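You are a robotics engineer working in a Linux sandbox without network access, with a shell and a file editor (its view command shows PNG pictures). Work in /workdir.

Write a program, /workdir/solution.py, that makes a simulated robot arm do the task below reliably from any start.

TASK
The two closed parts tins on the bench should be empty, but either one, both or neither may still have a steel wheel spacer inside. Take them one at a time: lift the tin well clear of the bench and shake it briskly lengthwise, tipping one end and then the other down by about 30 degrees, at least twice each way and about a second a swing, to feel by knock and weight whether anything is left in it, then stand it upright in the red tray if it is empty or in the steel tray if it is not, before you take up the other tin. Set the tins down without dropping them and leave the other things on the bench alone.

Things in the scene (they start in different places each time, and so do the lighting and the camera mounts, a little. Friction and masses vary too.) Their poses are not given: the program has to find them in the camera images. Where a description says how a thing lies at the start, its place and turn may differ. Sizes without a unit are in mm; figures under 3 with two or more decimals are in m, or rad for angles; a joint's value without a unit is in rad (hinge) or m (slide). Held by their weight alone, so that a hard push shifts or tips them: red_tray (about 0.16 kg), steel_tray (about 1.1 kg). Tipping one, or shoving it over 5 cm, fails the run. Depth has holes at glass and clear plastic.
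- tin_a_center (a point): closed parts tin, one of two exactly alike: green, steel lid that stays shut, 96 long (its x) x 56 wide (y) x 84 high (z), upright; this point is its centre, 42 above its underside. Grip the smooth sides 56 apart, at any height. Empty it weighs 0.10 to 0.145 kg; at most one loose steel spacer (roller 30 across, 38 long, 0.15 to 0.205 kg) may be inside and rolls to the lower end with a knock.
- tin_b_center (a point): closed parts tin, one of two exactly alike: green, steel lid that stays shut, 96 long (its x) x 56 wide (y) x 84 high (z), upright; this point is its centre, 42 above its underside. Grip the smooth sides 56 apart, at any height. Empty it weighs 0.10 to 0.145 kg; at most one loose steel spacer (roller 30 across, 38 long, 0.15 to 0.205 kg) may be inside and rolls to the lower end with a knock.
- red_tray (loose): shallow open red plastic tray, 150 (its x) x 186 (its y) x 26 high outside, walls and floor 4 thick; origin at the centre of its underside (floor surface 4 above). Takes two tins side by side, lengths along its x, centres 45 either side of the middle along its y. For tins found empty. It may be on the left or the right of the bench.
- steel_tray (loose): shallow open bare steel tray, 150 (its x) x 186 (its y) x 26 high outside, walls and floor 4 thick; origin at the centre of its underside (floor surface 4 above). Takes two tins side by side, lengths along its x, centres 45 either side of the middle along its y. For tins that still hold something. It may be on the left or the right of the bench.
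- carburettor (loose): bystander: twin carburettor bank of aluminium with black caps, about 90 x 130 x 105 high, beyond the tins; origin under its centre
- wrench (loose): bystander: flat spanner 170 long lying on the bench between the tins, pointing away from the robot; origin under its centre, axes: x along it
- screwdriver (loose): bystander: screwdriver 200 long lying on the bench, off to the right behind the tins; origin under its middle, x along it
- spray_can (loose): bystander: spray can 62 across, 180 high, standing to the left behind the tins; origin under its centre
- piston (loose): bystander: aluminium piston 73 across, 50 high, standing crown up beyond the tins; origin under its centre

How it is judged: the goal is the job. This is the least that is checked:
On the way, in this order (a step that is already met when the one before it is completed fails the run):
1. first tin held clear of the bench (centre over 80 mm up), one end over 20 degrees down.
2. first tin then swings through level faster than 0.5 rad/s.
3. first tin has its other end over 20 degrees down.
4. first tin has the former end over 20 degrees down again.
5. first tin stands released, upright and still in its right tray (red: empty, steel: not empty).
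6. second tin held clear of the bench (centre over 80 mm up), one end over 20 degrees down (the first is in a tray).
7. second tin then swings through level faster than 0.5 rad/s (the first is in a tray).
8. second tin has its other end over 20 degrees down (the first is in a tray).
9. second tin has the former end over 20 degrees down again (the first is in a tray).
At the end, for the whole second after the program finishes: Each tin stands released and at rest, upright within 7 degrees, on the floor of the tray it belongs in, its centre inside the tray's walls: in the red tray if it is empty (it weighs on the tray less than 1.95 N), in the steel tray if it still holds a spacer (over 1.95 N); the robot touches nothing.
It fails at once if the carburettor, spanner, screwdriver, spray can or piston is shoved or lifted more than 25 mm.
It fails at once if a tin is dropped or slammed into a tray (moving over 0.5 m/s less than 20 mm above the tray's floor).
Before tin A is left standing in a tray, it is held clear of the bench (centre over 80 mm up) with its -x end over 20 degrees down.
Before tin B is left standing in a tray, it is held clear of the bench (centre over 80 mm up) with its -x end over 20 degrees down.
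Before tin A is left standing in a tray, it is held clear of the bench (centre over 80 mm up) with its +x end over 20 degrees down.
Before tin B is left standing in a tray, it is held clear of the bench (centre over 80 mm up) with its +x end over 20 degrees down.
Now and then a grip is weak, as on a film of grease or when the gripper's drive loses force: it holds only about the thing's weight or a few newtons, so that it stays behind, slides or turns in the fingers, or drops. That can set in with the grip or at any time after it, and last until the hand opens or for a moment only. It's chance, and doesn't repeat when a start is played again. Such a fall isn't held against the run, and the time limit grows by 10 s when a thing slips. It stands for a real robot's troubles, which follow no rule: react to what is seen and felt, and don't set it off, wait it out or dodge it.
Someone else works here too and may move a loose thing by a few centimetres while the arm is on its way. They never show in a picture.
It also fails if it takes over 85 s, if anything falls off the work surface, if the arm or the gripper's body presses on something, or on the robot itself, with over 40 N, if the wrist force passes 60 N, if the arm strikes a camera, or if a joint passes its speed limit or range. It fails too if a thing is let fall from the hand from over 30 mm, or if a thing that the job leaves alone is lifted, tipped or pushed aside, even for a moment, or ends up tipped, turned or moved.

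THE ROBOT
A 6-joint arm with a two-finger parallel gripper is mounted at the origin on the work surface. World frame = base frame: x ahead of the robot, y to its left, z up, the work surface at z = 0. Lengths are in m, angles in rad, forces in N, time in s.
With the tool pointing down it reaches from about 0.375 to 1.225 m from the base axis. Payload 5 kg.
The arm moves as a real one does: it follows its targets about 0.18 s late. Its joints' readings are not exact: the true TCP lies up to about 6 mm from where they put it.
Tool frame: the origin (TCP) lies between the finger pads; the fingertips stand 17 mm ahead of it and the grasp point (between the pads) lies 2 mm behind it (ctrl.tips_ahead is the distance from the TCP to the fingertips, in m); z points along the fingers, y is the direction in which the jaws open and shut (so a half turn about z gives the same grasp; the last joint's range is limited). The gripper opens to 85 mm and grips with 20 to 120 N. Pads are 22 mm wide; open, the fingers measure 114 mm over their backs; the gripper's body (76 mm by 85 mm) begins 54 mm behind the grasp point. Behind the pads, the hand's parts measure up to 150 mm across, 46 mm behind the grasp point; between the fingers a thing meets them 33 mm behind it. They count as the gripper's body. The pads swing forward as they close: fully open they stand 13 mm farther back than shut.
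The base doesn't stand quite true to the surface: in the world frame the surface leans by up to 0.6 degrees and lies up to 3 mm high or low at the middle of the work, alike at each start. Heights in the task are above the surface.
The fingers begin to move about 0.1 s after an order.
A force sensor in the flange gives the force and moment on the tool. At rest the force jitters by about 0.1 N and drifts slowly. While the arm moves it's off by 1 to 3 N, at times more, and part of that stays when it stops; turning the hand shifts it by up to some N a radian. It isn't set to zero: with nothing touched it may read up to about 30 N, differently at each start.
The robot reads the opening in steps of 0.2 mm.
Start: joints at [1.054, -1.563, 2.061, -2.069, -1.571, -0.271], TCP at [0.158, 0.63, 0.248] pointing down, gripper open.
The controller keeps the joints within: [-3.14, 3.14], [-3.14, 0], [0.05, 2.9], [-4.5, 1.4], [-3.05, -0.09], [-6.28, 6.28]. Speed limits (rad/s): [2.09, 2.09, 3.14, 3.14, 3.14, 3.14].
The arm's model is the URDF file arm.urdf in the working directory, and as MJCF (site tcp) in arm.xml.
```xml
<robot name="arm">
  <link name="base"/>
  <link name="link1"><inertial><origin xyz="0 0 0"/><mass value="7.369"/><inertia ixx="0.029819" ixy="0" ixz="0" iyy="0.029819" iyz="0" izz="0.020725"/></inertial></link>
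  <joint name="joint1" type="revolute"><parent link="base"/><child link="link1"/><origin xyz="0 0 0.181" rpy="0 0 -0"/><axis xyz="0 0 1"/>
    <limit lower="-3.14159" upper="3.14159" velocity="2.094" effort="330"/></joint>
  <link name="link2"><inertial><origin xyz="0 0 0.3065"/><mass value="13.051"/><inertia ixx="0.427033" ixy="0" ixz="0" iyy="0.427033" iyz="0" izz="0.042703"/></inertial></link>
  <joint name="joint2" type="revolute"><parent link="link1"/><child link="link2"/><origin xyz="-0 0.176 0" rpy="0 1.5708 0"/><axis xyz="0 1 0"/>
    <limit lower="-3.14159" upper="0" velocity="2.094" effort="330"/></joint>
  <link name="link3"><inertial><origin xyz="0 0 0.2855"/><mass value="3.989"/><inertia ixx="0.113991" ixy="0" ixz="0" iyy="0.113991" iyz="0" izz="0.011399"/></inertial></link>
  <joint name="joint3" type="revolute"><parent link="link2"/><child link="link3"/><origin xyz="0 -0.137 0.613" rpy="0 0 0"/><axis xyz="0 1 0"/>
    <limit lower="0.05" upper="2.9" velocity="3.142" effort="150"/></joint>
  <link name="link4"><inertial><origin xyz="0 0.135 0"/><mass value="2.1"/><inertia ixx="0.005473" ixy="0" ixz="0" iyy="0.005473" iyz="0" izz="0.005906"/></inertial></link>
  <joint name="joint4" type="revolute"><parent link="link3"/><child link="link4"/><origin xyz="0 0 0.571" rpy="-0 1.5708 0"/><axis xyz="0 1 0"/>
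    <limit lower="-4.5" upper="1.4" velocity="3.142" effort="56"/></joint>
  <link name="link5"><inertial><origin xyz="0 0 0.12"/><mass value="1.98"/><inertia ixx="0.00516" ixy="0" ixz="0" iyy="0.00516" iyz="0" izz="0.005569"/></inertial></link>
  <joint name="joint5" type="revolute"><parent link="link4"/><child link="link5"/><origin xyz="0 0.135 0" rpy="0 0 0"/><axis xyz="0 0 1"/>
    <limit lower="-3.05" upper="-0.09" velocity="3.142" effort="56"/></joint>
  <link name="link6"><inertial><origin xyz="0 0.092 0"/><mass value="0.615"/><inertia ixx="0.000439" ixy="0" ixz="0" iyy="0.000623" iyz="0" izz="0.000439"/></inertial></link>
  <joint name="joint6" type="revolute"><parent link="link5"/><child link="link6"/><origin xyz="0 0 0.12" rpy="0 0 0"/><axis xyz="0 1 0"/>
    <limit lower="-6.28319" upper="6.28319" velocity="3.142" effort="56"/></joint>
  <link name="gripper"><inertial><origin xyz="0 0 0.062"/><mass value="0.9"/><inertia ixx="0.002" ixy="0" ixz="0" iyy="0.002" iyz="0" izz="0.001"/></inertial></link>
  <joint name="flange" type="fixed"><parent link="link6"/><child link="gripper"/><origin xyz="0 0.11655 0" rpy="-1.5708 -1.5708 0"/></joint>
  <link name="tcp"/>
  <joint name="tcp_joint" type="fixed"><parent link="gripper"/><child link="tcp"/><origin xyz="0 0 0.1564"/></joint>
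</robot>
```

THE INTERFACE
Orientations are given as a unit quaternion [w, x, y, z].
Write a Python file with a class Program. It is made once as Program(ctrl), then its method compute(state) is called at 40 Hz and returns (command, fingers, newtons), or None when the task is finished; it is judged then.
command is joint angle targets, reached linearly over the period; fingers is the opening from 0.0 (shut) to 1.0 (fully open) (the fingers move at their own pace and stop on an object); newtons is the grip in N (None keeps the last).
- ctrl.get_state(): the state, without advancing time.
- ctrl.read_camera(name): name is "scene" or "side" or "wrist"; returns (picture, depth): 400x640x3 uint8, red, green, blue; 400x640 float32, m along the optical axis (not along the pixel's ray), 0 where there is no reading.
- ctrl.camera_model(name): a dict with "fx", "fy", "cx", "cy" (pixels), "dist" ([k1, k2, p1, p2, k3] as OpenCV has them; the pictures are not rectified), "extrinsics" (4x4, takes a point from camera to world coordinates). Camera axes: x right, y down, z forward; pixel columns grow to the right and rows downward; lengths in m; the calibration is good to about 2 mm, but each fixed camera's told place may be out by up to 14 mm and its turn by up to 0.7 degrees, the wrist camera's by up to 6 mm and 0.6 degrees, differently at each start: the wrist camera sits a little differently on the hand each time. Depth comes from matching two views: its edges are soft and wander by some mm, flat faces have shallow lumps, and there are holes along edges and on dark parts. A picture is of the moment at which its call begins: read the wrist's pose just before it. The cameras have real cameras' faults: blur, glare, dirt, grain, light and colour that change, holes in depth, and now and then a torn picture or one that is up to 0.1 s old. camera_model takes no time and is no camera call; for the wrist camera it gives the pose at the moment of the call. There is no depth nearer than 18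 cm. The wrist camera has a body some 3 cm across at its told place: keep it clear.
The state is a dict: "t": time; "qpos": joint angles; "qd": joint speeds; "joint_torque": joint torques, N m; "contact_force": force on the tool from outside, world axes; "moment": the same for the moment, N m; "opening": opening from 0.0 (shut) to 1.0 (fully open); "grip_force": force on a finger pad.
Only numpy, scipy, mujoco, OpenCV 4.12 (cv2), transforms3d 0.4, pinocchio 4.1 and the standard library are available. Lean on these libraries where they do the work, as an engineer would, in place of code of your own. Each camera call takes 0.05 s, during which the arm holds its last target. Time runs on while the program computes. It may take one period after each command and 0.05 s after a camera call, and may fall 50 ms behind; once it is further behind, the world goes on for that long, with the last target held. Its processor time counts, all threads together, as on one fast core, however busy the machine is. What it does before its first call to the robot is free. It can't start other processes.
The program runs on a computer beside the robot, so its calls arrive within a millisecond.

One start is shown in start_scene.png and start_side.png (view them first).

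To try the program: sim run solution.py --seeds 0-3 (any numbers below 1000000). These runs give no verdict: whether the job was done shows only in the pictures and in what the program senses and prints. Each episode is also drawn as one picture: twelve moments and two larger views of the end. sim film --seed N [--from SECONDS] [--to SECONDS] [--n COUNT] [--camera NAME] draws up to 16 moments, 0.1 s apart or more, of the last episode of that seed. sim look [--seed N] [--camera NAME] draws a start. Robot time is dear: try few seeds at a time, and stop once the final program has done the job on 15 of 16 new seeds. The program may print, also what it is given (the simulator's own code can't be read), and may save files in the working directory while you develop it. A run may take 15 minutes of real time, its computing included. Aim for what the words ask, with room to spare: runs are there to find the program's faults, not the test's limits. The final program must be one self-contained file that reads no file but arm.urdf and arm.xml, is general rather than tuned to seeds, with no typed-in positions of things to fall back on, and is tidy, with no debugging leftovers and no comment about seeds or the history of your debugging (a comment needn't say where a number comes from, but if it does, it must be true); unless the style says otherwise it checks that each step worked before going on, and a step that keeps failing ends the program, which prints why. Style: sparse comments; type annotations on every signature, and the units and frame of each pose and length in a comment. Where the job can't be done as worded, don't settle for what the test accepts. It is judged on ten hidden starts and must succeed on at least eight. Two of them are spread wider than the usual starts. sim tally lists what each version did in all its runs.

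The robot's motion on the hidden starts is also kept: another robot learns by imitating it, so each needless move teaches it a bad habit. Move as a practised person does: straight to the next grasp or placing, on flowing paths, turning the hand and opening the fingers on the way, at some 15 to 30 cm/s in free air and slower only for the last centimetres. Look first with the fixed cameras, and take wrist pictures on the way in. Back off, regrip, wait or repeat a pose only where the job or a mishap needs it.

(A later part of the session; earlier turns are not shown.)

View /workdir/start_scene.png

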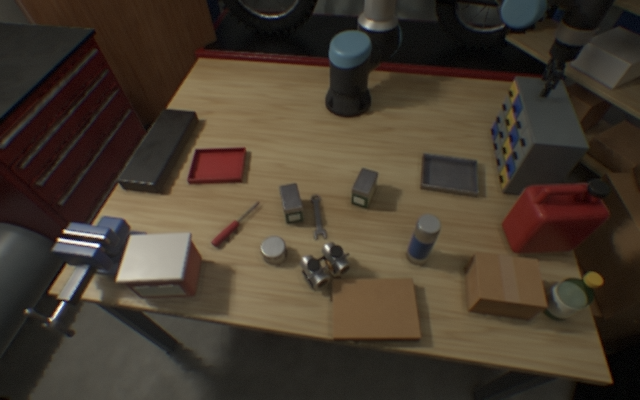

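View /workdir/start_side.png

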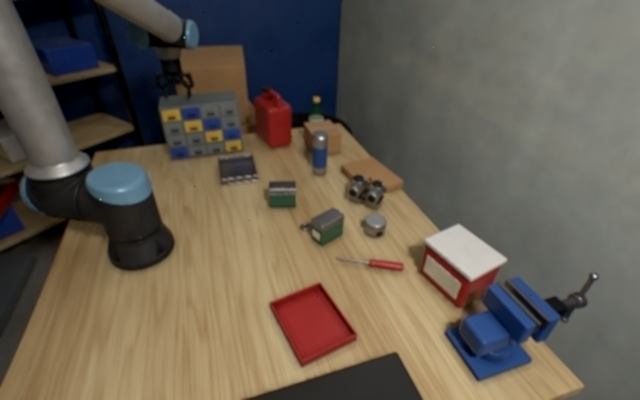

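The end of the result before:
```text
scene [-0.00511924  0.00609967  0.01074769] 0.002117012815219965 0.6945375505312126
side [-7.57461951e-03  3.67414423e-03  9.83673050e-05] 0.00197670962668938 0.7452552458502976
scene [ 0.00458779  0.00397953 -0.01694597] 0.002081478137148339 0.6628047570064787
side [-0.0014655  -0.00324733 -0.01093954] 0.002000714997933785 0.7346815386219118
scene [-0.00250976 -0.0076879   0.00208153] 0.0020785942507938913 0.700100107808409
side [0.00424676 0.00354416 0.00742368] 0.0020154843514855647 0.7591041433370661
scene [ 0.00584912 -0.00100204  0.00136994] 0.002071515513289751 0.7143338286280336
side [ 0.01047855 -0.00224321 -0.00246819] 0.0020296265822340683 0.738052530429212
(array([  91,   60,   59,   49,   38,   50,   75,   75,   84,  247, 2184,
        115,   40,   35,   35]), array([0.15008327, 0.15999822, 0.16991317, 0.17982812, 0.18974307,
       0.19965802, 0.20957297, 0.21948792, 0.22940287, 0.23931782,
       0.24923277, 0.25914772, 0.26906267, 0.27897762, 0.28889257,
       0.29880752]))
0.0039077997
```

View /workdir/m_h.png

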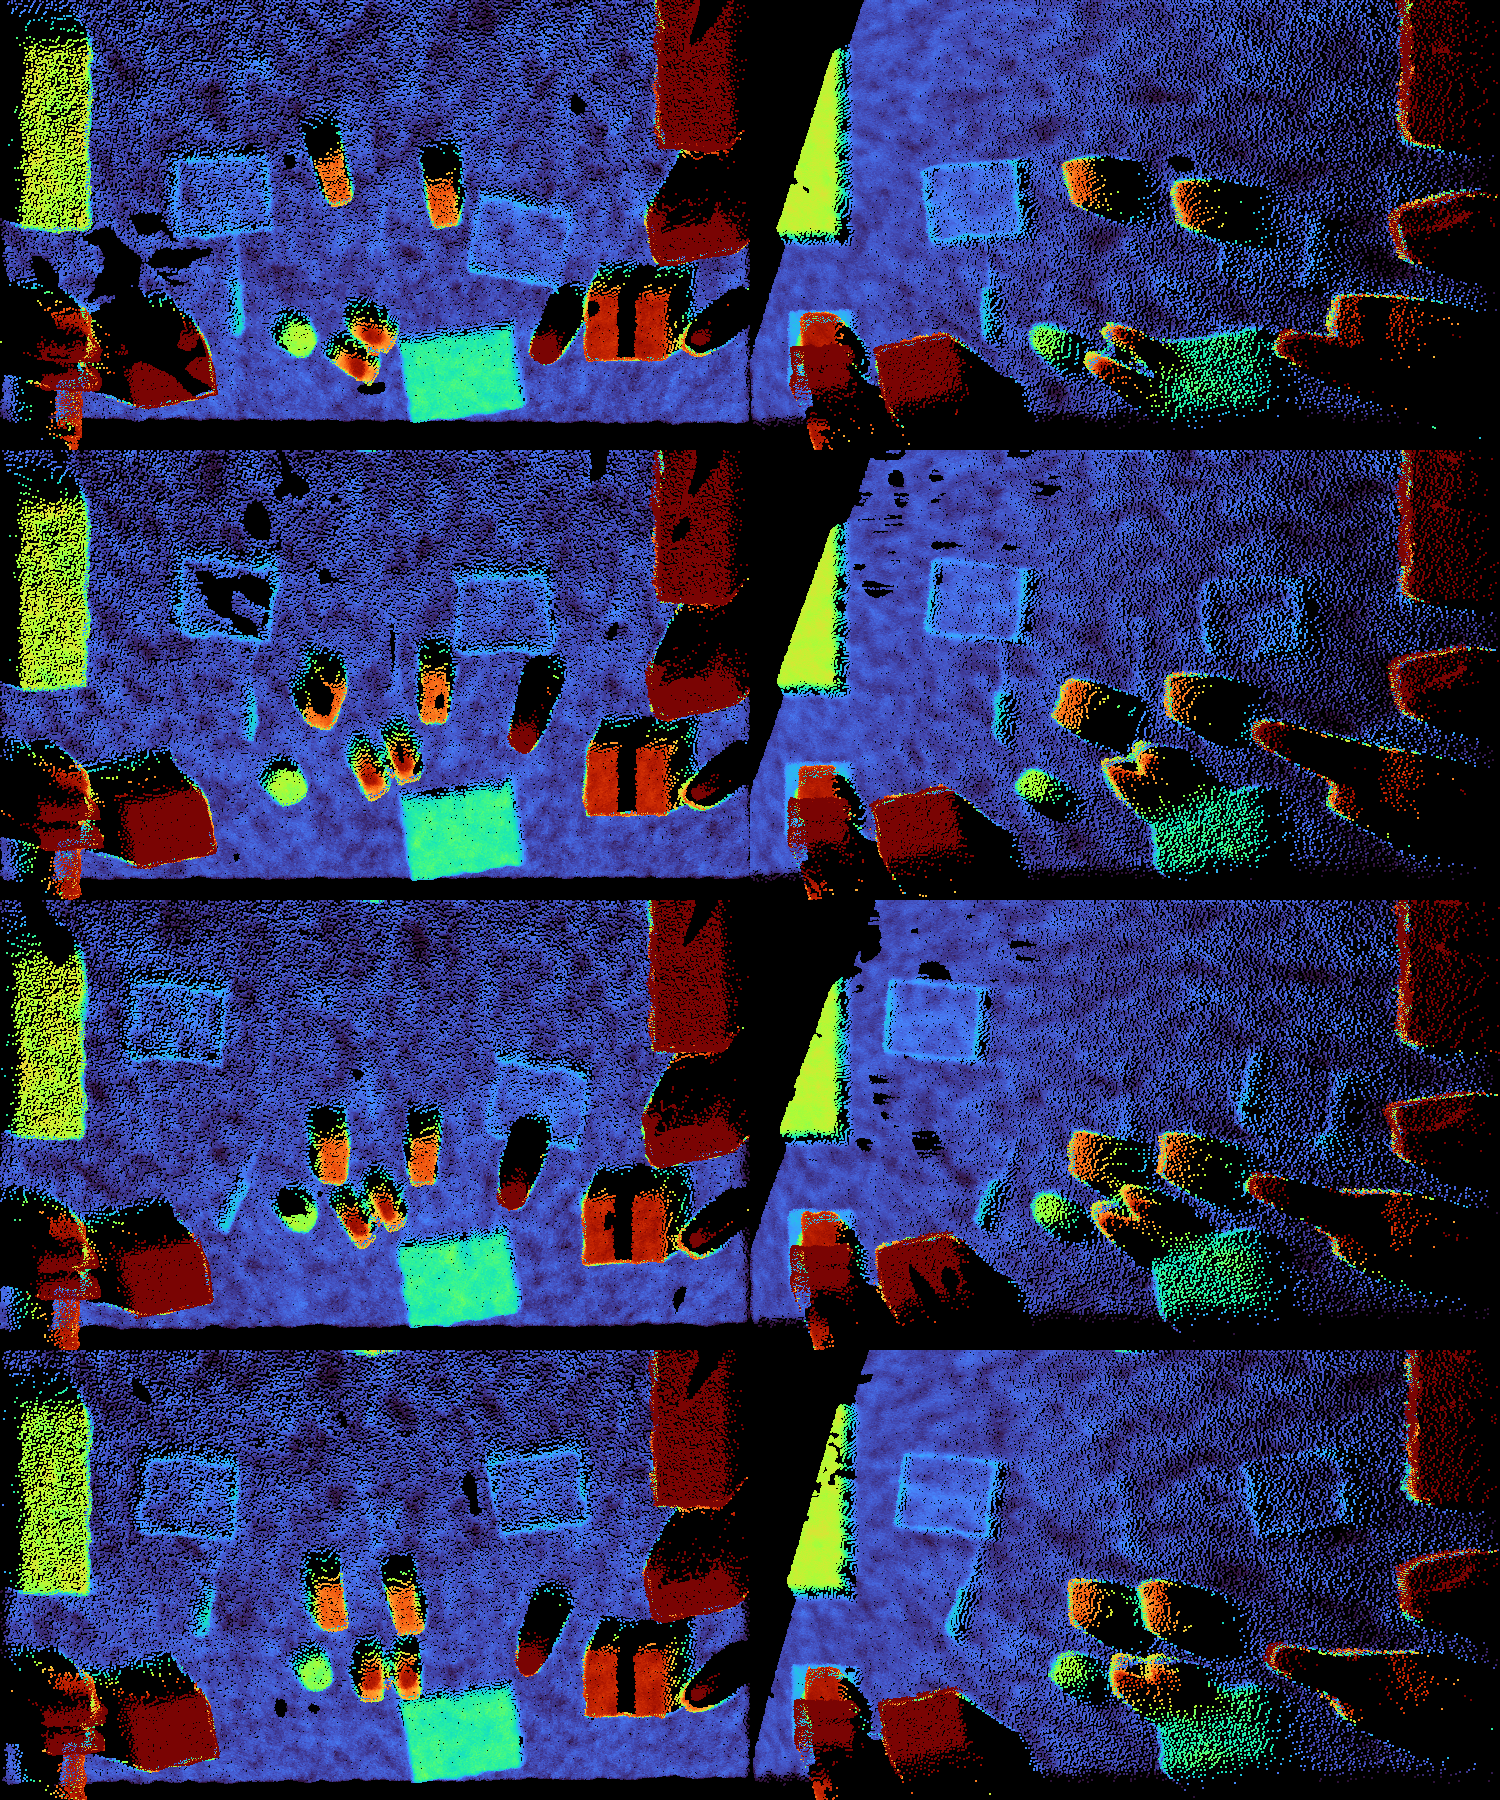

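```bash
cd /workdir; cat > v3.py <<'E'
import pickle,glob,cv2,numpy as np
fs=sorted(glob.glob('data/g*.pkl'))
D=[pickle.load(open(f,'rb')) for f in fs]
rows=[]
for d in D:
  row=[]
  for cam in('scene','side'):
    im=cv2.GaussianBlur(d[cam][0][0].astype('f4'),(0,0),1)[100:330,150:500]
    L=np.log(im+8); L-=np.median(L.reshape(-1,3),0)
    red=L[...,0]-L[...,1]; blue=L[...,2]-L[...,1]
    f=np.dstack([blue/.5,-red/.6,red/.8])
    row+= [im[...,::-1].astype('u1'),(np.clip(f,0,1)*255).astype('u1')]
  rows.append(np.hstack(row))
cv2.imwrite('m_h.png',np.vstack(rows))
E
python3 v3.py
```

View /workdir/m_h.png

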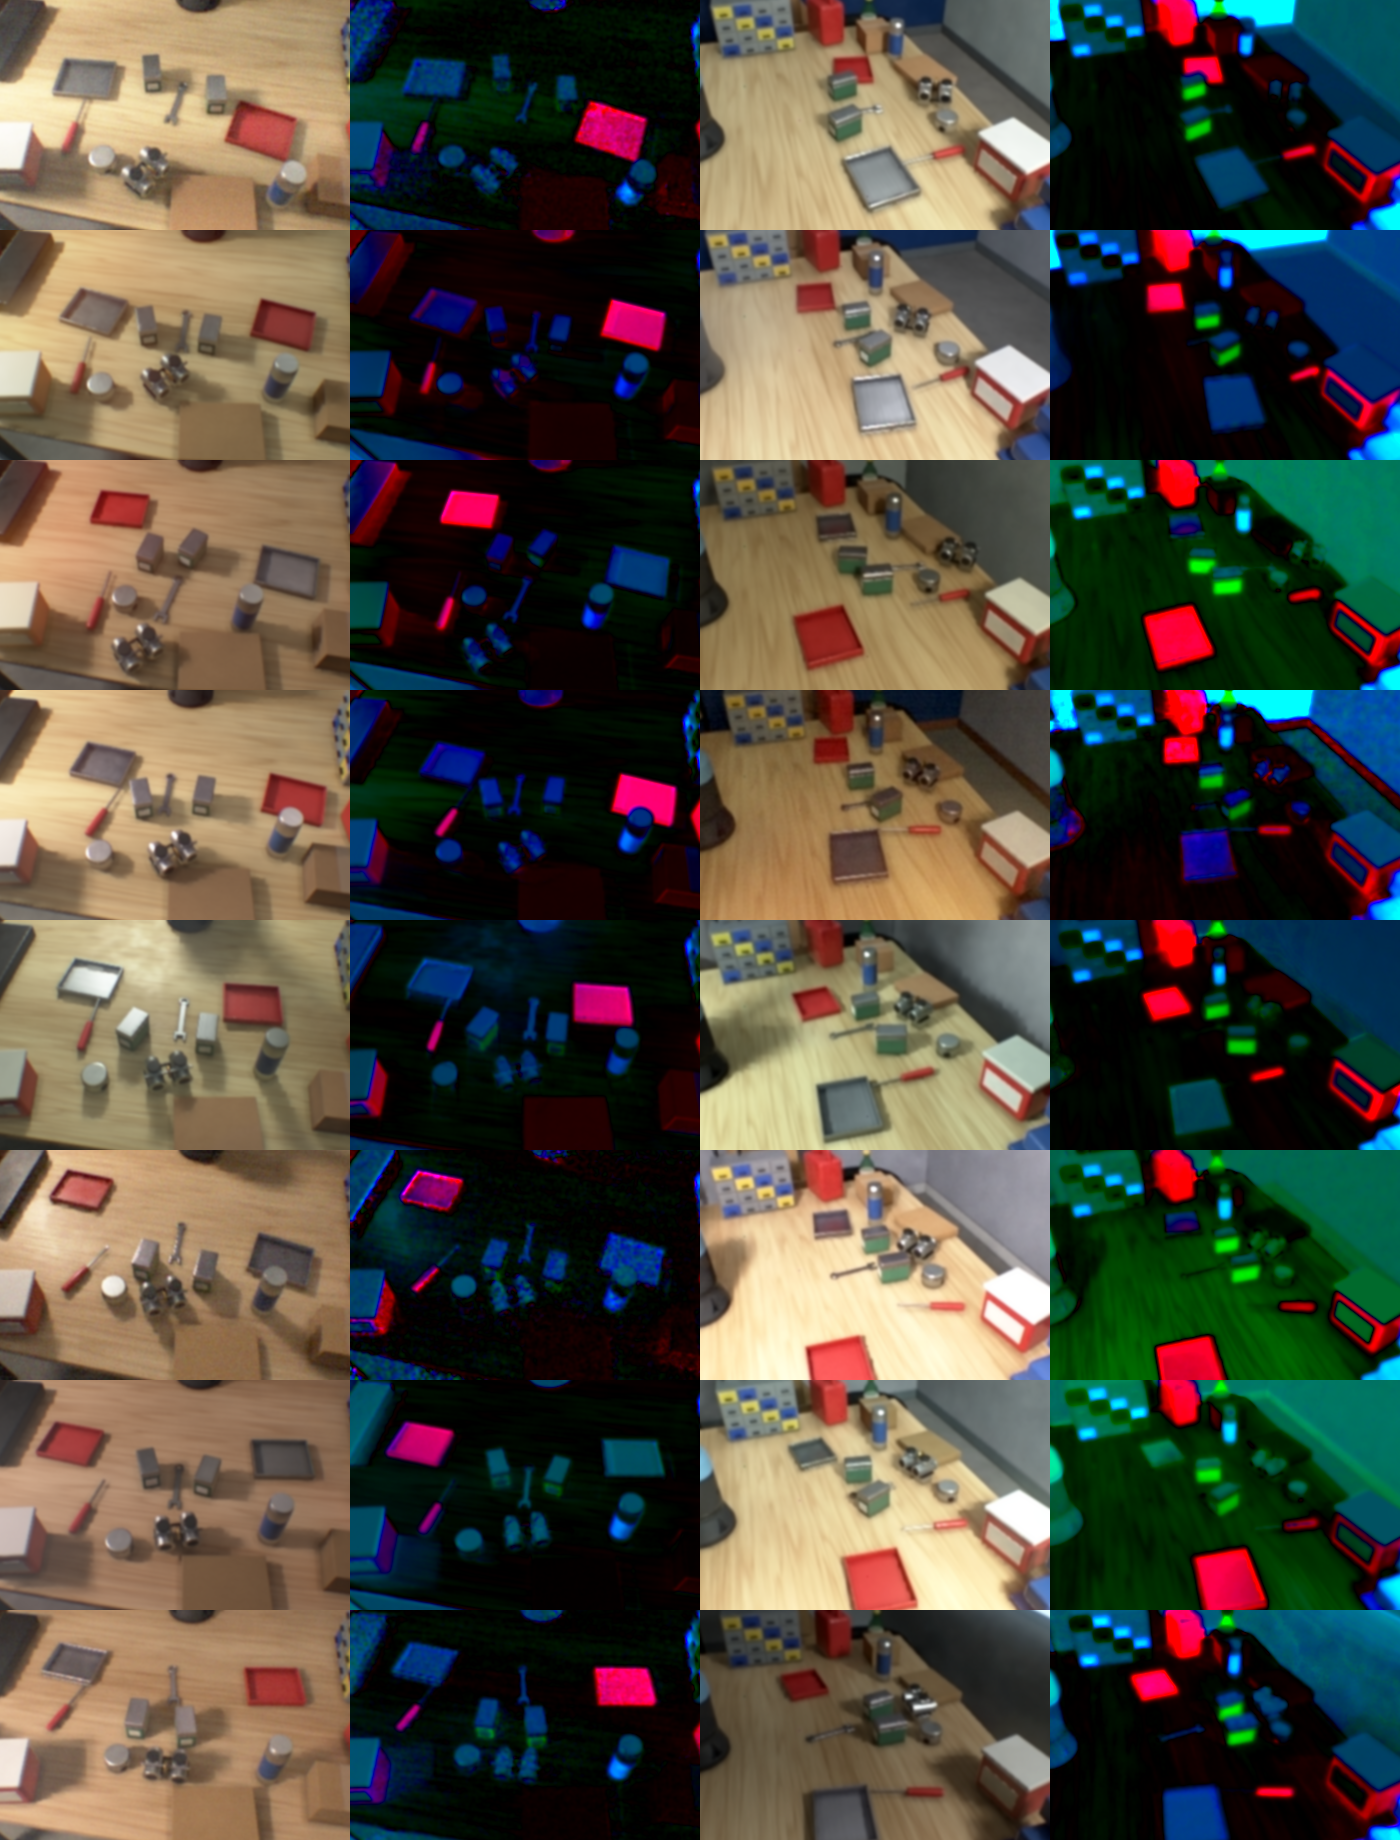

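```bash
cd /workdir; cat > p_vision.py <<'E'
"""Shake two parts tins and sort them into the red (empty) or steel (not empty) tray.

Lengths are in m, angles in rad, times in s, forces in N. Unless a comment says otherwise,
poses are in the world (base) frame and heights are above the bench.
"""
from __future__ import annotations

from dataclasses import dataclass
from typing import Any, Generator, Optional

import cv2
import mujoco
import numpy as np
from scipy.spatial.transform import Rotation

cv2.setNumThreads(1)

TIN = np.array([0.096, 0.056, 0.084])  # m, along the tin's x, y, z
TRAY = np.array([0.150, 0.186, 0.026])  # m, along the tray's x, y, z
REACH = (0.25, 1.0)  # m from the base axis within which things are looked for


@dataclass
class Fit:
    pose: np.ndarray  # x, y (m) and yaw (rad) of a box on the bench, world frame
    score: float  # share of the outline that the picture bears out


def wrap_half(angle: float) -> float:
    """The angle (rad) modulo a half turn, nearest to zero."""
    return (angle + np.pi / 2) % np.pi - np.pi / 2


def grid(*axes: np.ndarray) -> np.ndarray:
    return np.stack(np.meshgrid(*axes, indexing="ij"), -1).reshape(-1, len(axes))


class Lens:
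    """Rectifies a camera's pictures to a pinhole model at `scale` times their size."""

    def __init__(self, model: dict, scale: float) -> None:
        k = np.array([[model["fx"], 0, model["cx"]], [0, model["fy"], model["cy"]], [0, 0, 1]])
        self.k = np.diag([scale, scale, 1]) @ k
        width, height = int(640 * scale), int(400 * scale)
        self.maps = cv2.initUndistortRectifyMap(
            k, np.asarray(model["dist"]), None, self.k, (width, height), cv2.CV_32FC1)
        pixels = np.dstack([*np.meshgrid(np.arange(width), np.arange(height)), np.ones((height, width))])
        self.rays = (pixels @ np.linalg.inv(self.k).T).astype(np.float32)  # camera frame, z = 1

    def sample(self, image: np.ndarray, points: np.ndarray) -> np.ndarray:
        """Values of a rectified image at points (n x m x 3; m, camera frame), NaN outside it."""
        inverse = 1 / np.maximum(points[..., 2], 1e-3)
        u = points[..., 0] * inverse * float(self.k[0, 0]) + float(self.k[0, 2])
        v = points[..., 1] * inverse * float(self.k[1, 1]) + float(self.k[1, 2])
        return cv2.remap(image, u.astype(np.float32), v.astype(np.float32), cv2.INTER_LINEAR,
                         borderMode=cv2.BORDER_CONSTANT, borderValue=(np.nan,) * 4)


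class View:
    """One colour and depth picture, with the camera's pose levelled on the bench it shows."""

    def __init__(self, lens: Lens, rgb: np.ndarray, depth: np.ndarray, pose: np.ndarray,
                 on_hand: bool) -> None:
        # pose: 4x4, camera to world, m
        self.lens = lens
        rgb = cv2.remap(cv2.GaussianBlur(rgb, (0, 0), 0.8), *lens.maps, cv2.INTER_LINEAR)
        depth = cv2.remap(depth, *lens.maps, cv2.INTER_NEAREST)
        local = lens.rays * np.where(depth > 0, depth, np.nan)[..., None]
        self.rotation, self.origin = pose[:3, :3].copy(), pose[:3, 3].copy()
        self.bench_z = 0.0  # m, world z of the bench under the camera, by the told pose
        bench = self.level(local[::4, ::4].reshape(-1, 3))
        self.valid = bench is not None
        if bench is None:
            return
        self.points = cv2.transform(local, np.c_[self.rotation, self.origin])
        self.height = np.ascontiguousarray(self.points[..., 2])
        log = cv2.log(rgb.astype(np.float32) + 8)
        tint = cv2.transform(log, np.array([[1.0, -1, 0], [0, -1, 1]]))
        tint -= np.median(tint[::4, ::4].reshape(-1, 2)[bench], axis=0)
        self.red, self.blue = cv2.split(tint)  # log ratios to green, less those of the wood
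        self.foreign = np.clip((cv2.magnitude(self.red, self.blue) - 0.06) / 0.24, 0, 1)
        self.hidden = self.hand_mask(depth) if on_hand else np.zeros(depth.shape, bool)

    def level(self, local: np.ndarray) -> Optional[np.ndarray]:
        """Correct the camera's tilt and height; returns which points (m, camera frame) are bench."""
        points = local @ self.rotation.T + self.origin
        radius = np.hypot(points[:, 0], points[:, 1])
        near = (np.abs(points[:, 2]) < 0.04) & (radius < REACH[1]) & (points[:, 0] > 0)
        if near.sum() < 200:
            return None
        design = np.c_[points[:, :2] - self.origin[:2], np.ones(len(points))]
        plane = np.array([0, 0, np.median(points[near, 2])])
        for band in (0.012, 0.007, 0.004, 0.004):
            bench = near & (np.abs(design @ plane - points[:, 2]) < band)
            plane = np.linalg.lstsq(design[bench], points[bench, 2], rcond=None)[0]
        if bench.sum() < 200 or np.hypot(*plane[:2]) > 0.06:
            return None
        self.rotation = Rotation.from_rotvec([-plane[1], plane[0], 0]).as_matrix() @ self.rotation
        self.origin[2] -= plane[2]
        self.bench_z = float(plane[2])
        return bench

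    @staticmethod
    def hand_mask(depth: np.ndarray) -> np.ndarray:
        """The fingers and what they hold: too near for depth, and joined to the picture's foot."""
        blank = cv2.morphologyEx((depth < 0.2).astype(np.uint8), cv2.MORPH_OPEN, np.ones((7, 7)))
        labels = cv2.connectedComponents(blank)[1]
        foot = np.unique(labels[-4])
        return cv2.dilate(np.isin(labels, foot[foot > 0]).astype(np.uint8), np.ones((5, 5))) > 0

    def evidence(self, kind: str, top: float) -> np.ndarray:
        """Per pixel, 0 to 1 for a thing of this kind and height (m); NaN where it would be hidden."""
        redness = np.clip((self.red - 0.15) / 0.3, 0, 1)
        if kind == "red":
            likeness = redness
        elif kind == "steel":
            likeness = self.foreign * (1 - redness)
        else:
            likeness = self.foreign * (1 - redness) * np.where(self.height < 0.008, 0.6, 1)
        return np.where(self.hidden | (self.height > top + 0.025), np.nan, likeness).astype(np.float32)

    def probe(self, image: np.ndarray, poses: np.ndarray, model: np.ndarray) -> np.ndarray:
        """Image values at model points (m, box frame) for each box pose (x, y, yaw; world)."""
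        cos, sin = np.cos(poses[:, 2]), np.sin(poses[:, 2])
        zero = np.zeros(len(poses))
        frames = np.stack([np.c_[cos, sin, zero], np.c_[-sin, cos, zero], np.c_[zero, zero, zero + 1],
                           np.c_[poses[:, :2], zero] - self.origin], 1) @ self.rotation
        points = np.c_[model, np.ones(len(model))].astype(np.float32) @ frames.astype(np.float32)
        return self.lens.sample(image, points)

    def outline(self, size: np.ndarray, pose: np.ndarray) -> tuple[np.ndarray, np.ndarray]:
        """Points (m, box frame) and outward normals of the level edges that outline a box."""
        eye = Rotation.from_euler("z", -pose[2]).apply(self.origin - [pose[0], pose[1], 0])
        points, normals = [], []
        for axis, sign in ((0, 1), (0, -1), (1, 1), (1, -1)):
            normal = sign * np.eye(3)[axis]
            along = np.linspace(-0.42, 0.42, 8)[:, None] * (size * np.eye(3)[1 - axis])
            faces_camera = eye @ normal > size[axis] / 2
            points.append(along + normal * size / 2 + [0, 0, 0 if faces_camera else size[2]])
            normals.append(np.tile(normal, (8, 1)))
        return np.vstack(points), np.vstack(normals)

    def fit_box(self, kind: str, size: np.ndarray, guess: np.ndarray, span: float, turn: float) -> Fit:
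        """Best pose of a box within `span` (m) and `turn` (rad) of `guess` (x, y, yaw; world)."""
        image = self.evidence(kind, size[2])
        lid = np.where(self.hidden, np.nan, np.clip(1.5 - np.abs(self.height - size[2]) / 0.015, 0, 1))
        lid = lid.astype(np.float32)
        lid_points = grid(np.linspace(-0.38, 0.38, 4), np.linspace(-0.33, 0.33, 3), np.ones(1)) * size

        def scores(poses: np.ndarray, about: np.ndarray, offset: float) -> np.ndarray:
            points, normals = self.outline(size, about)
            total = np.zeros(len(poses))
            for gap in (offset, 2 * offset):
                step = (self.probe(image, poses, points - gap * normals)
                        - self.probe(image, poses, points + gap * normals))
                total += np.nan_to_num(step).mean(1) / 2
            if kind == "tin":
                total *= 0.3 + 0.7 * np.nan_to_num(self.probe(lid, poses, lid_points), nan=0.6).mean(1)
            return total

        step, swing = 0.010, 0.012 / size.max() * 1.6
        shifts = np.arange(-np.ceil(span / step), np.ceil(span / step) + 1) * step
        yaws = np.arange(-np.ceil(turn / swing), np.ceil(turn / swing) + 1) * swing
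        starts = []
        for yaw in yaws:
            poses = guess + grid(shifts, shifts, np.array([yaw]))
            values = scores(poses, guess + [0, 0, yaw], 0.006)
            starts.append((values.max(), poses[values.argmax()]))
        best = max(starts, key=lambda start: start[0])[1]
        steps = grid(*[np.arange(-2, 3)] * 3) * [step, step, swing]
        for scale, offset in ((0.4, 0.004), (0.15, 0.002), (0.06, 0.002)):
            poses = best + scale * steps
            best = poses[scores(poses, best, offset).argmax()]
        return Fit(best, float(scores(best[None], best, 0.005)[0]))

    def peaks(self, mask: np.ndarray, spread: float, count: int) -> list[np.ndarray]:
        """The densest places (x, y; m, world) of the masked pixels, blurred by `spread` (m)."""
        points = self.points[mask & ~self.hidden & np.isfinite(self.height)]
        radius = np.hypot(points[:, 0], points[:, 1])
        points = points[(radius > REACH[0]) & (radius < REACH[1])]
        edges = np.arange(-1, 1.005, 0.01)
        area = np.sum((points - self.origin) ** 2, 1)
        density = np.histogram2d(points[:, 0], points[:, 1], (edges, edges), weights=area)[0]
        density = cv2.GaussianBlur(density, (0, 0), spread / 0.01)
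        tops = np.argwhere((density == cv2.dilate(density, np.ones((7, 7)))) & (density > 0))
        return [edges[top] + 0.005 for top in tops[np.argsort(-density[tuple(tops.T)])][:count]]

    def green(self) -> np.ndarray:
        return (self.red < -0.33) & (self.blue < -0.8 * self.red) & (self.height < 0.1) & (self.height > 0)

    def find_tray(self, kind: str) -> Optional[Fit]:
        mask = (self.evidence(kind, TRAY[2]) > 0.5) & (np.abs(self.height - 0.005) < 0.025)
        fits = [self.fit_box(kind, TRAY, np.r_[place, 0], 0.04, np.pi / 2)
                for place in self.peaks(mask, 0.04, 3)]
        return max(fits, key=lambda fit: fit.score, default=None)
E
cat > t1.py <<'E'
import pickle,glob,time
from p_vision import *
def draw(im,v,size,p,col):
    c=grid([-.5,.5],[-.5,.5],[0,1])*size
    w=Rotation.from_euler('z',p[2]).apply(c)+[p[0],p[1],0]
    q=(w-v.origin)@v.rotation@v.lens.k.T; q=(q[:,:2]/q[:,2:]*2+.5)
    for i in range(8):
        for b in(1,2,4):
            if not i&b and (i&1 or b==1): cv2.line(im,tuple((q[i]*16).astype(int)),tuple((q[i|b]*16).astype(int)),col,1,cv2.LINE_AA,4)
if __name__=='__main__':
  D=[pickle.load(open(f,'rb')) for f in sorted(glob.glob('data/g*.pkl'))]
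  out=[]
  for d in D:
    V={};I={}
    for c in('scene','side'):
        L=Lens(d[c+'_m'],1);t=time.process_time();V[c]=View(L,*d[c][0],d[c+'_m']['extrinsics'],False);tv=time.process_time()-t
        I[c]=cv2.resize(cv2.remap(d[c][0][0],*L.maps,1)[...,::-1],None,fx=2,fy=2)
    t=time.process_time()
    for c in V:
      for k in('red','steel'):
        f=V[c].find_tray(k);print(c,k,f.pose.round(3),round(f.score,2));draw(I[c],V[c],TRAY,f.pose,(255,255,0))
    t1=time.process_time()
    for p in V['side'].peaks(V['side'].green(),.025,3):
      for c in V:
        f=V[c].fit_box('tin',TIN,np.r_[p,0],.06,np.pi/2);print(c,p.round(3),f.pose.round(3),round(f.score,2));draw(I[c],V[c],TIN,f.pose,(0,255,0))
    print(tv,t1-t,time.process_time()-t1,'\n')
    out.append(np.hstack([I['scene'][220:560,260:1000],I['side'][260:600,400:900]]))
  cv2.imwrite('m_h.png',np.vstack(out[:6]))
E
python3 t1.py
```

View /workdir/m_h.png

```text
scene red [ 0.59   0.283 -0.2  ] 0.98
scene steel [ 0.501 -0.31   0.097] 0.47
side red [ 0.593  0.293 -0.185] 0.43
side steel [ 0.512 -0.298  0.094] 0.46
scene [0.505 0.095] [0.512 0.13  0.19 ] 0.39
side [0.505 0.095] [ 0.512  0.116 -0.208] 0.39
scene [ 0.465 -0.125] [ 0.464 -0.088  0.31 ] 0.44
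side [ 0.465 -0.125] [ 0.468 -0.082  0.332] 0.38
0.013369350000000058 0.23625749000000007 0.06635594 

scene red [ 0.451  0.334 -0.159] 0.93
scene steel [ 0.512 -0.286 -0.202] 0.36
side red [ 0.46   0.347 -0.165] 0.8
side steel [ 0.524 -0.282 -0.169] 0.54
scene [0.565 0.085] [0.561 0.105 0.   ] 0.37
side [0.565 0.085] [ 0.577  0.123 -0.2  ] 0.39
scene [ 0.575 -0.115] [ 0.566 -0.093  0.38 ] 0.49
side [ 0.575 -0.115] [ 0.574 -0.073  0.412] 0.41
0.008473080000000133 0.23407028000000007 0.0643333399999999 

scene red [ 0.348 -0.236  0.035] 0.93
scene steel [ 0.523  0.354 -0.139] 0.55
side red [ 0.354 -0.23   0.026] 0.97
side steel [ 0.779 -0.591  1.569] 0.29
scene [ 0.555 -0.105] [ 0.554 -0.077 -0.17 ] 0.39
side [ 0.555 -0.105] [ 0.561 -0.075 -0.348] 0.27
scene [0.495 0.035] [ 0.512  0.052 -0.37 ] 0.36
side [0.495 0.035] [ 0.515  0.063 -0.396] 0.16
0.007733559999999917 0.24220722000000006 0.06900299899999984 

scene red [ 0.488  0.402 -0.16 ] 0.83
scene steel [ 0.445 -0.24  -0.116] 0.53
side red [ 0.483  0.403 -0.155] 0.76
side steel [ 0.437 -0.239 -0.151] 0.6
scene [0.545 0.085] [ 0.549  0.118 -0.006] 0.47
side [0.545 0.085] [ 0.553  0.125 -0.196] 0.34
scene [ 0.605 -0.095] [ 0.588 -0.071  0.388] 0.51
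side [ 0.605 -0.095] [ 0.594 -0.059  0.278] 0.3
0.008236310000000024 0.22552607999999985 0.06854610999999977 

scene red [0.426 0.253 0.062] 0.92
scene steel [ 0.415 -0.318 -1.626] 0.35
side red [0.434 0.254 0.046] 0.81
side steel [ 0.405 -0.282 -0.129] 0.54
scene [ 0.595 -0.125] [ 0.602 -0.103 -0.364] 0.45
side [ 0.595 -0.125] [ 0.609 -0.099 -0.324] 0.52
scene [0.585 0.085] [0.589 0.114 0.   ] 0.54
side [0.585 0.085] [ 0.601  0.125 -0.036] 0.36
0.008114130000000053 0.2329221600000002 0.062196189999999874 

scene red [ 0.351 -0.385 -0.062] 0.8
scene steel [ 0.513  0.329 -0.2  ] 0.62
side red [ 0.337 -0.392 -0.077] 0.99
side steel [ 0.5    0.333 -0.161] 0.29
scene [0.605 0.075] [ 0.622  0.101 -0.062] 0.51
side [0.605 0.075] [ 0.624  0.105 -0.164] 0.28
scene [ 0.595 -0.115] [ 0.623 -0.079 -0.126] 0.46
side [ 0.595 -0.115] [ 0.619 -0.078 -0.22 ] 0.3
0.0072174400000002414 0.2298947400000002 0.06440725999999986 

scene red [ 0.432 -0.381 -0.147] 0.61
scene steel [0.411 0.324 0.113] 0.4
side red [ 0.43  -0.38  -0.103] 0.97
side steel [ 0.769 -0.59   1.571] 0.31
scene [0.515 0.065] [ 0.538  0.097 -0.254] 0.35
side [0.515 0.065] [ 0.527  0.101 -0.244] 0.25
0.008572569999999669 0.23026453999999985 0.03221204000000011 

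scene red [0.378 0.328 0.154] 0.95
scene steel [ 0.391 -0.369 -0.097] 0.59
side red [0.373 0.343 0.157] 0.7
side steel [ 0.378 -0.362 -0.129] 0.65
scene [ 0.595 -0.105] [ 0.608 -0.086  0.012] 0.48
side [ 0.595 -0.105] [ 0.601 -0.081 -0.336] 0.37
scene [0.605 0.035] [0.613 0.06  0.302] 0.48
side [0.605 0.035] [0.601 0.061 0.   ] 0.34
0.0077491099999997815 0.23637750000000013 0.06591466999999973
```

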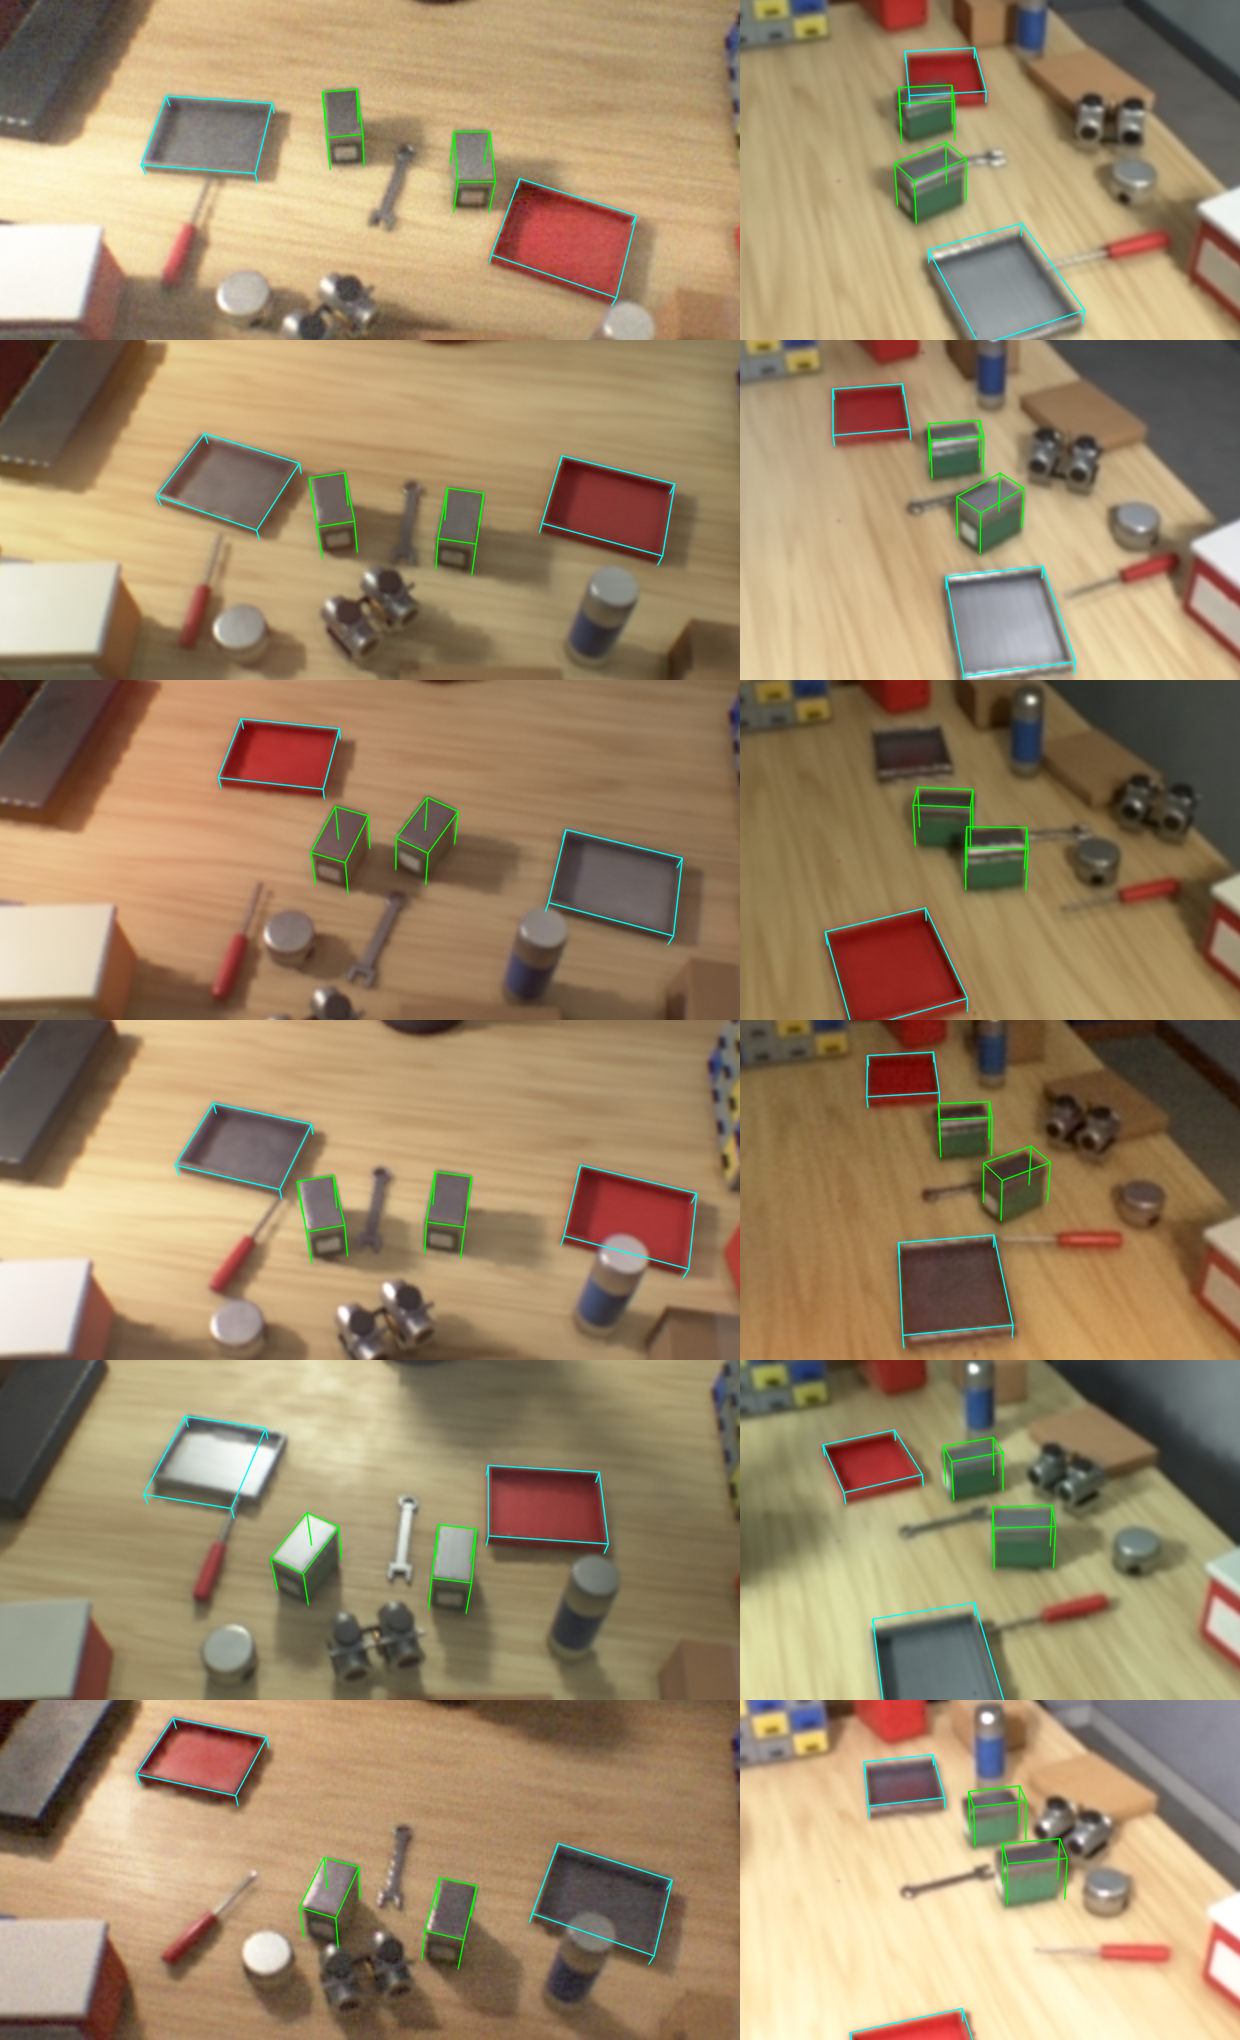

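```bash
cd /workdir; cat > p_motion.py <<'E'


class Arm:
    """Kinematics. A hand pose is x, y, z of the TCP (m, world), then yaw and pitch (rad).

    At zero yaw and pitch the fingers point down, the jaws shut along y and the camera is on +x.
    """

    def __init__(self) -> None:
        self.model = mujoco.MjModel.from_xml_path("arm.xml")
        self.data = mujoco.MjData(self.model)
        self.down = np.diag([-1.0, 1, -1])

    def frame(self, q: np.ndarray) -> np.ndarray:
        """Tool to world, 4x4 (m), at joint angles q (rad)."""
        self.data.qpos[:] = q
        mujoco.mj_kinematics(self.model, self.data)
        frame = np.eye(4)
        frame[:3, :3], frame[:3, 3] = self.data.site_xmat[0].reshape(3, 3), self.data.site_xpos[0]
        return frame

    def pose(self, q: np.ndarray) -> np.ndarray:
        frame = self.frame(q)
        return np.r_[frame[:3, 3], Rotation.from_matrix(frame[:3, :3] @ self.down).as_euler("ZYX")[:2]]

    def solve(self, pose: np.ndarray, q: np.ndarray) -> np.ndarray:
        """Joint angles (rad) near q for a hand pose."""
        target = Rotation.from_euler("ZY", pose[3:]).as_matrix() @ self.down
        jacobian = np.zeros((6, 6))
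        for _ in range(3):
            frame = self.frame(q)
            mujoco.mj_comPos(self.model, self.data)
            mujoco.mj_jacSite(self.model, self.data, jacobian[:3], jacobian[3:], 0)
            error = np.r_[pose[:3] - frame[:3, 3], Rotation.from_matrix(target @ frame[:3, :3].T).as_rotvec()]
            q = q + jacobian.T @ np.linalg.solve(jacobian @ jacobian.T + 1e-5 * np.eye(6), error)
        return q


class Path:
    """A hand pose over time as a sum of smooth strokes, which blend where they overlap."""

    def __init__(self, pose: np.ndarray) -> None:
        self.start = pose.copy()
        self.goal = pose.copy()
        self.strokes: list[tuple[np.ndarray, float, float, float]] = []

    def stroke(self, axes: list[int], target: Any, begin: float, duration: float, ramp: float = 0.4) -> float:
        """Take these axes of the goal to `target` (m or rad); returns the time of arrival."""
        change = np.zeros(5)
        change[axes] = target - self.goal[axes]
        self.goal = self.goal + change
        self.strokes.append((change, begin, duration, min(ramp, duration / 2)))
        return begin + duration

    def at(self, t: float) -> np.ndarray:
        def ramped(time: float, ramp: float) -> float:
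            rising = min(max(time, 0), ramp)
            return rising / 2 - ramp / (2 * np.pi) * np.sin(np.pi * rising / ramp) + max(time - ramp, 0)

        pose = self.start.copy()
        for change, begin, duration, ramp in self.strokes:
            cruise = duration - ramp
            pose += change * (ramped(t - begin, ramp) - ramped(t - begin - cruise, ramp)) / cruise
        return pose
E
cat > e_body.py <<'E'

import pickle,time
class Program:
    def __init__(s,c):
        s.c=c;s.arm=Arm();s.g=s.run();s.q=None;s.open=1.;s.log=[];s.pics=[];s.tag=''
        s.L={n:Lens(c.camera_model(n),1) for n in('scene','side','wrist')}
    def compute(s,st):
        s.st=st;s.t=st['t']
        if s.q is None: s.q=st['qpos'];s.p=Path(s.arm.pose(s.q));print(s.p.goal, np.linalg.inv(s.arm.frame(s.q))@s.c.camera_model('wrist')['extrinsics'])
        s.log.append(dict(st,tag=s.tag,pose=s.arm.pose(st['qpos']),cmd=s.p.at(s.t)))
        if next(s.g,0)==0:
            pickle.dump((s.log,s.pics),open(f'data/e{time.time_ns()}.pkl','wb'));return None
        s.t=s.c.get_state()['t']
        s.q=s.arm.solve(s.p.at(s.t+.025),s.q)
        return s.q,s.open,80
    def pic(s,n):
        st=s.c.get_state();m=s.c.camera_model(n);r,d=s.c.read_camera(n);s.pics.append((n,s.tag,st,m,r,d));return r,d,m['extrinsics']
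    def until(s,t,pics=0):
        last=-1
        while s.t<t:
            if pics and s.t>last+pics: s.pic('wrist');last=s.t
            yield
    def run(s):
        V={n:View(s.L[n],*s.pic(n),False) for n in('scene','side')}
        T=[V['scene'].fit_box('tin',TIN,np.r_[p,0],.06,np.pi/2).pose for p in V['side'].peaks(V['side'].green(),.025,2)]
        T.sort(key=lambda p:-p[1]);tr=[V['scene'].find_tray(k).pose for k in('red','steel')]
        yield
        for i,t in enumerate(T):
            p=s.p;s.tag=f'go{i}'
            p.stroke([2],.29,s.t,.9);e=p.stroke([0,1,3],t,s.t+.4,2.6);e=p.stroke([2],.17,e-.6,1.2);s.open=1
            yield from s.until(e+.2,.3)
            f=View(s.L['wrist'],*s.pic('wrist'),True).fit_box('tin',TIN,t,.04,.3);print(t,f)
            yield
            p.stroke([0,1,3],f.pose,s.t,.4);e=p.stroke([2],.062,s.t,1.1)
            yield from s.until(e+.15,.3)
            s.tag=f'close{i}';s.open=0
            yield from s.until(s.t+1.0);s.pic('wrist');yield
            s.tag=f'lift{i}';e=p.stroke([2],.165,s.t,.9)
            yield from s.until(e+.8);s.pic('wrist');yield
            s.tag=f'shake{i}'
            for a,d in((1,.7),(-1,1),(1,1),(-1,1),(0,.7)):
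                e=p.stroke([4],a*.55,e if a!=1 or d==1 else s.t,d,.5)
                yield from s.until(e+(0 if i else 0))
                if i: s.pic('wrist')
            s.tag=f'hold{i}'
            yield from s.until(e+.8);s.pic('scene');s.pic('side');yield
            s.tag=f'carry{i}';p.stroke([2],.2,s.t,.7);e=p.stroke([0,1,3],tr[i],s.t,1.7);e=p.stroke([2],.085,e-.3,1.)
            yield from s.until(e,.3)
            s.tag=f'down{i}';f0=s.st['contact_force'][2];e=p.stroke([2],.055,s.t,1.5,.1)
            while s.t<e and s.st['contact_force'][2]<f0+6: yield
            s.p=p=Path(s.arm.pose(s.st['qpos']));print('z',p.goal)
            s.tag=f'open{i}';s.open=.8
            yield from s.until(s.t+.7)
            e=p.stroke([2],.2,s.t,1);yield from s.until(e-.3,.3)
E
cat p_vision.py p_motion.py e_body.py > exp.py; time sim run exp.py --seeds 0-3
```

```text
seed 0: stopped at 36.70 s: the program stopped with an error, or used up its computing time (36.7 s, 0.12 s of it while the program computed)
  peaks (forces smoothed over 0.04 s; joint_speed as a share of its limit): {'wrist_N': 31.19, 'joint_speed': 0.77}
  printed:
    Traceback (most recent call last):
      File "/workdir/exp.py", line 271, in compute
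        pickle.dump((s.log,s.pics),open(f'data/e{time.time_ns()}.pkl','wb'));return None
        ~~~~~~~~~~~^^^^^^^^^^^^^^^^^^^^^^^^^^^^^^^^^^^^^^^^^^^^^^^^^^^^^^^^^
    OSError: [Errno 27] File too large
    [ 1.58176054e-01  6.30476482e-01  2.48341963e-01 -1.81658602e+00
      8.91839435e-05] [[ 3.53499544e-04 -9.60601933e-01 -2.77927692e-01  7.10014827e-02]
     [ 9.99999929e-01  3.75639443e-04 -2.64113855e-05  2.27759406e-02]
     [ 1.29771431e-04 -2.77927663e-01  9.60601997e-01 -1.23970178e-01]
     [ 0.00000000e+00  0.00000000e+00  0.00000000e+00  1.00000000e+00]]
    [0.5116 0.1296 0.19  ] Fit(pose=array([0.5182, 0.1356, 0.202 ]), score=0.5402717242032153)
    z [ 5.89409319e-01  2.82462514e-01  6.60167856e-02 -2.00260863e-01
      4.11891707e-04]
    [ 0.4638 -0.0877  0.31  ] Fit(pose=array([ 0.4739, -0.0756,  0.302 ]), score=0.5342147727820503)
    z [ 5.00538616e-01 -3.10151760e-01  6.68070091e-02  9.70255932e-02
     -9.88007088e-05]
seed 1: stopped at 36.72 s: the program stopped with an error, or used up its computing time (36.72 s, 0.14 s of it while the program computed)
  peaks (forces smoothed over 0.04 s; joint_speed as a share of its limit): {'wrist_N': 36.12, 'joint_speed': 0.84}
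  printed:
    Traceback (most recent call last):
      File "/workdir/exp.py", line 271, in compute
        pickle.dump((s.log,s.pics),open(f'data/e{time.time_ns()}.pkl','wb'));return None
        ~~~~~~~~~~~^^^^^^^^^^^^^^^^^^^^^^^^^^^^^^^^^^^^^^^^^^^^^^^^^^^^^^^^^
    OSError: [Errno 27] File too large
    [ 1.58175742e-01  6.30478771e-01  2.48342786e-01 -1.81658930e+00
      9.21665461e-05] [[ 3.56780170e-04 -9.60601103e-01 -2.77930557e-01  7.10007874e-02]
     [ 9.99999928e-01  3.78858925e-04 -2.57336090e-05  2.27668801e-02]
     [ 1.30016205e-04 -2.77930527e-01  9.60601169e-01 -1.23969217e-01]
     [ 0.00000000e+00  0.00000000e+00  0.00000000e+00  1.00000000e+00]]
    [0.589  0.1141 0.    ] Fit(pose=array([0.589, 0.115, 0.   ]), score=0.7078574299812317)
    z [4.25861558e-01 2.52496454e-01 6.56397862e-02 6.19369745e-02
     7.75528553e-05]
    [ 0.6016 -0.1028 -0.364 ] Fit(pose=array([ 0.6001, -0.1013, -0.376 ]), score=0.7240095734596252)
    z [ 4.14496849e-01 -3.18341267e-01  6.65915277e-02 -1.62580809e+00
      3.38200896e-04]
seed 2: stopped at 35.73 s: the program stopped with an error, or used up its computing time (35.73 s, 0.15 s of it while the program computed)
  peaks (forces smoothed over 0.04 s; joint_speed as a share of its limit): {'wrist_N': 30.09, 'joint_speed': 0.83}; upsets: ['red_tray was moved 19 mm at 15.1 s']
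  printed:
    Traceback (most recent call last):
      File "/workdir/exp.py", line 271, in compute
        pickle.dump((s.log,s.pics),open(f'data/e{time.time_ns()}.pkl','wb'));return None
        ~~~~~~~~~~~^^^^^^^^^^^^^^^^^^^^^^^^^^^^^^^^^^^^^^^^^^^^^^^^^^^^^^^^^
    OSError: [Errno 27] File too large
    [ 1.58173978e-01  6.30477871e-01  2.48341730e-01 -1.81658822e+00
      8.85503886e-05] [[ 3.55696170e-04 -9.60602108e-01 -2.77927083e-01  7.09973429e-02]
     [ 9.99999928e-01  3.78163800e-04 -2.72330376e-05  2.27522264e-02]
     [ 1.31262075e-04 -2.77927053e-01  9.60602174e-01 -1.23968346e-01]
     [ 0.00000000e+00  0.00000000e+00  0.00000000e+00  1.00000000e+00]]
    [0.561 0.105 0.   ] Fit(pose=array([ 0.5817,  0.0984, -0.044 ]), score=0.5067786194407038)
    z [ 0.45082975  0.33342126  0.08708853 -0.15899853  0.00062639]
    [ 0.5659 -0.0935  0.38  ] Fit(pose=array([ 0.5656, -0.096 ,  0.392 ]), score=0.6548853516578674)
    z [ 5.11828561e-01 -2.86416406e-01  6.66572461e-02 -2.02322140e-01
      1.62594594e-04]
seed 3: stopped at 36.78 s: the program stopped with an error, or used up its computing time (36.78 s, 0.13 s of it while the program computed)
  peaks (forces smoothed over 0.04 s; joint_speed as a share of its limit): {'wrist_N': 42.0, 'joint_speed': 0.8}; upsets: ['red_tray was moved 25 mm at 14.3 s']
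  printed:
    Traceback (most recent call last):
      File "/workdir/exp.py", line 271, in compute
        pickle.dump((s.log,s.pics),open(f'data/e{time.time_ns()}.pkl','wb'));return None
        ~~~~~~~~~~~^^^^^^^^^^^^^^^^^^^^^^^^^^^^^^^^^^^^^^^^^^^^^^^^^^^^^^^^^
    OSError: [Errno 27] File too large
    [ 1.58174601e-01  6.30479198e-01  2.48343220e-01 -1.81658750e+00
      9.23332869e-05] [[ 3.54979096e-04 -9.60601057e-01 -2.77930717e-01  7.10011342e-02]
     [ 9.99999929e-01  3.76367373e-04 -2.36023749e-05  2.27697917e-02]
     [ 1.27276520e-04 -2.77930689e-01  9.60601122e-01 -1.23969098e-01]
     [ 0.00000000e+00  0.00000000e+00  0.00000000e+00  1.00000000e+00]]
    [ 0.512   0.0516 -0.37  ] Fit(pose=array([ 0.52  ,  0.0416, -0.376 ]), score=0.6676800929956315)
    z [ 3.48012671e-01 -2.36365796e-01  6.66214290e-02  3.50927757e-02
      1.71023091e-04]
    [ 0.5541 -0.0775 -0.17  ] Fit(pose=array([ 0.5583, -0.0835, -0.182 ]), score=0.6218608264358849)
    z [ 5.22526684e-01  3.53479808e-01  6.50644847e-02 -1.39353052e-01
      1.61496509e-04]
seed 0 drawn, picture: /workdir/pics/film_12_0.png
seed 1 drawn, picture: /workdir/pics/film_12_1.png
seed 2 drawn, picture: /workdir/pics/film_12_2.png
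seed 3 drawn, picture: /workdir/pics/film_12_3.png
4 run

real	1m15.315s
user	0m0.023s
sys	0m0.012s
```

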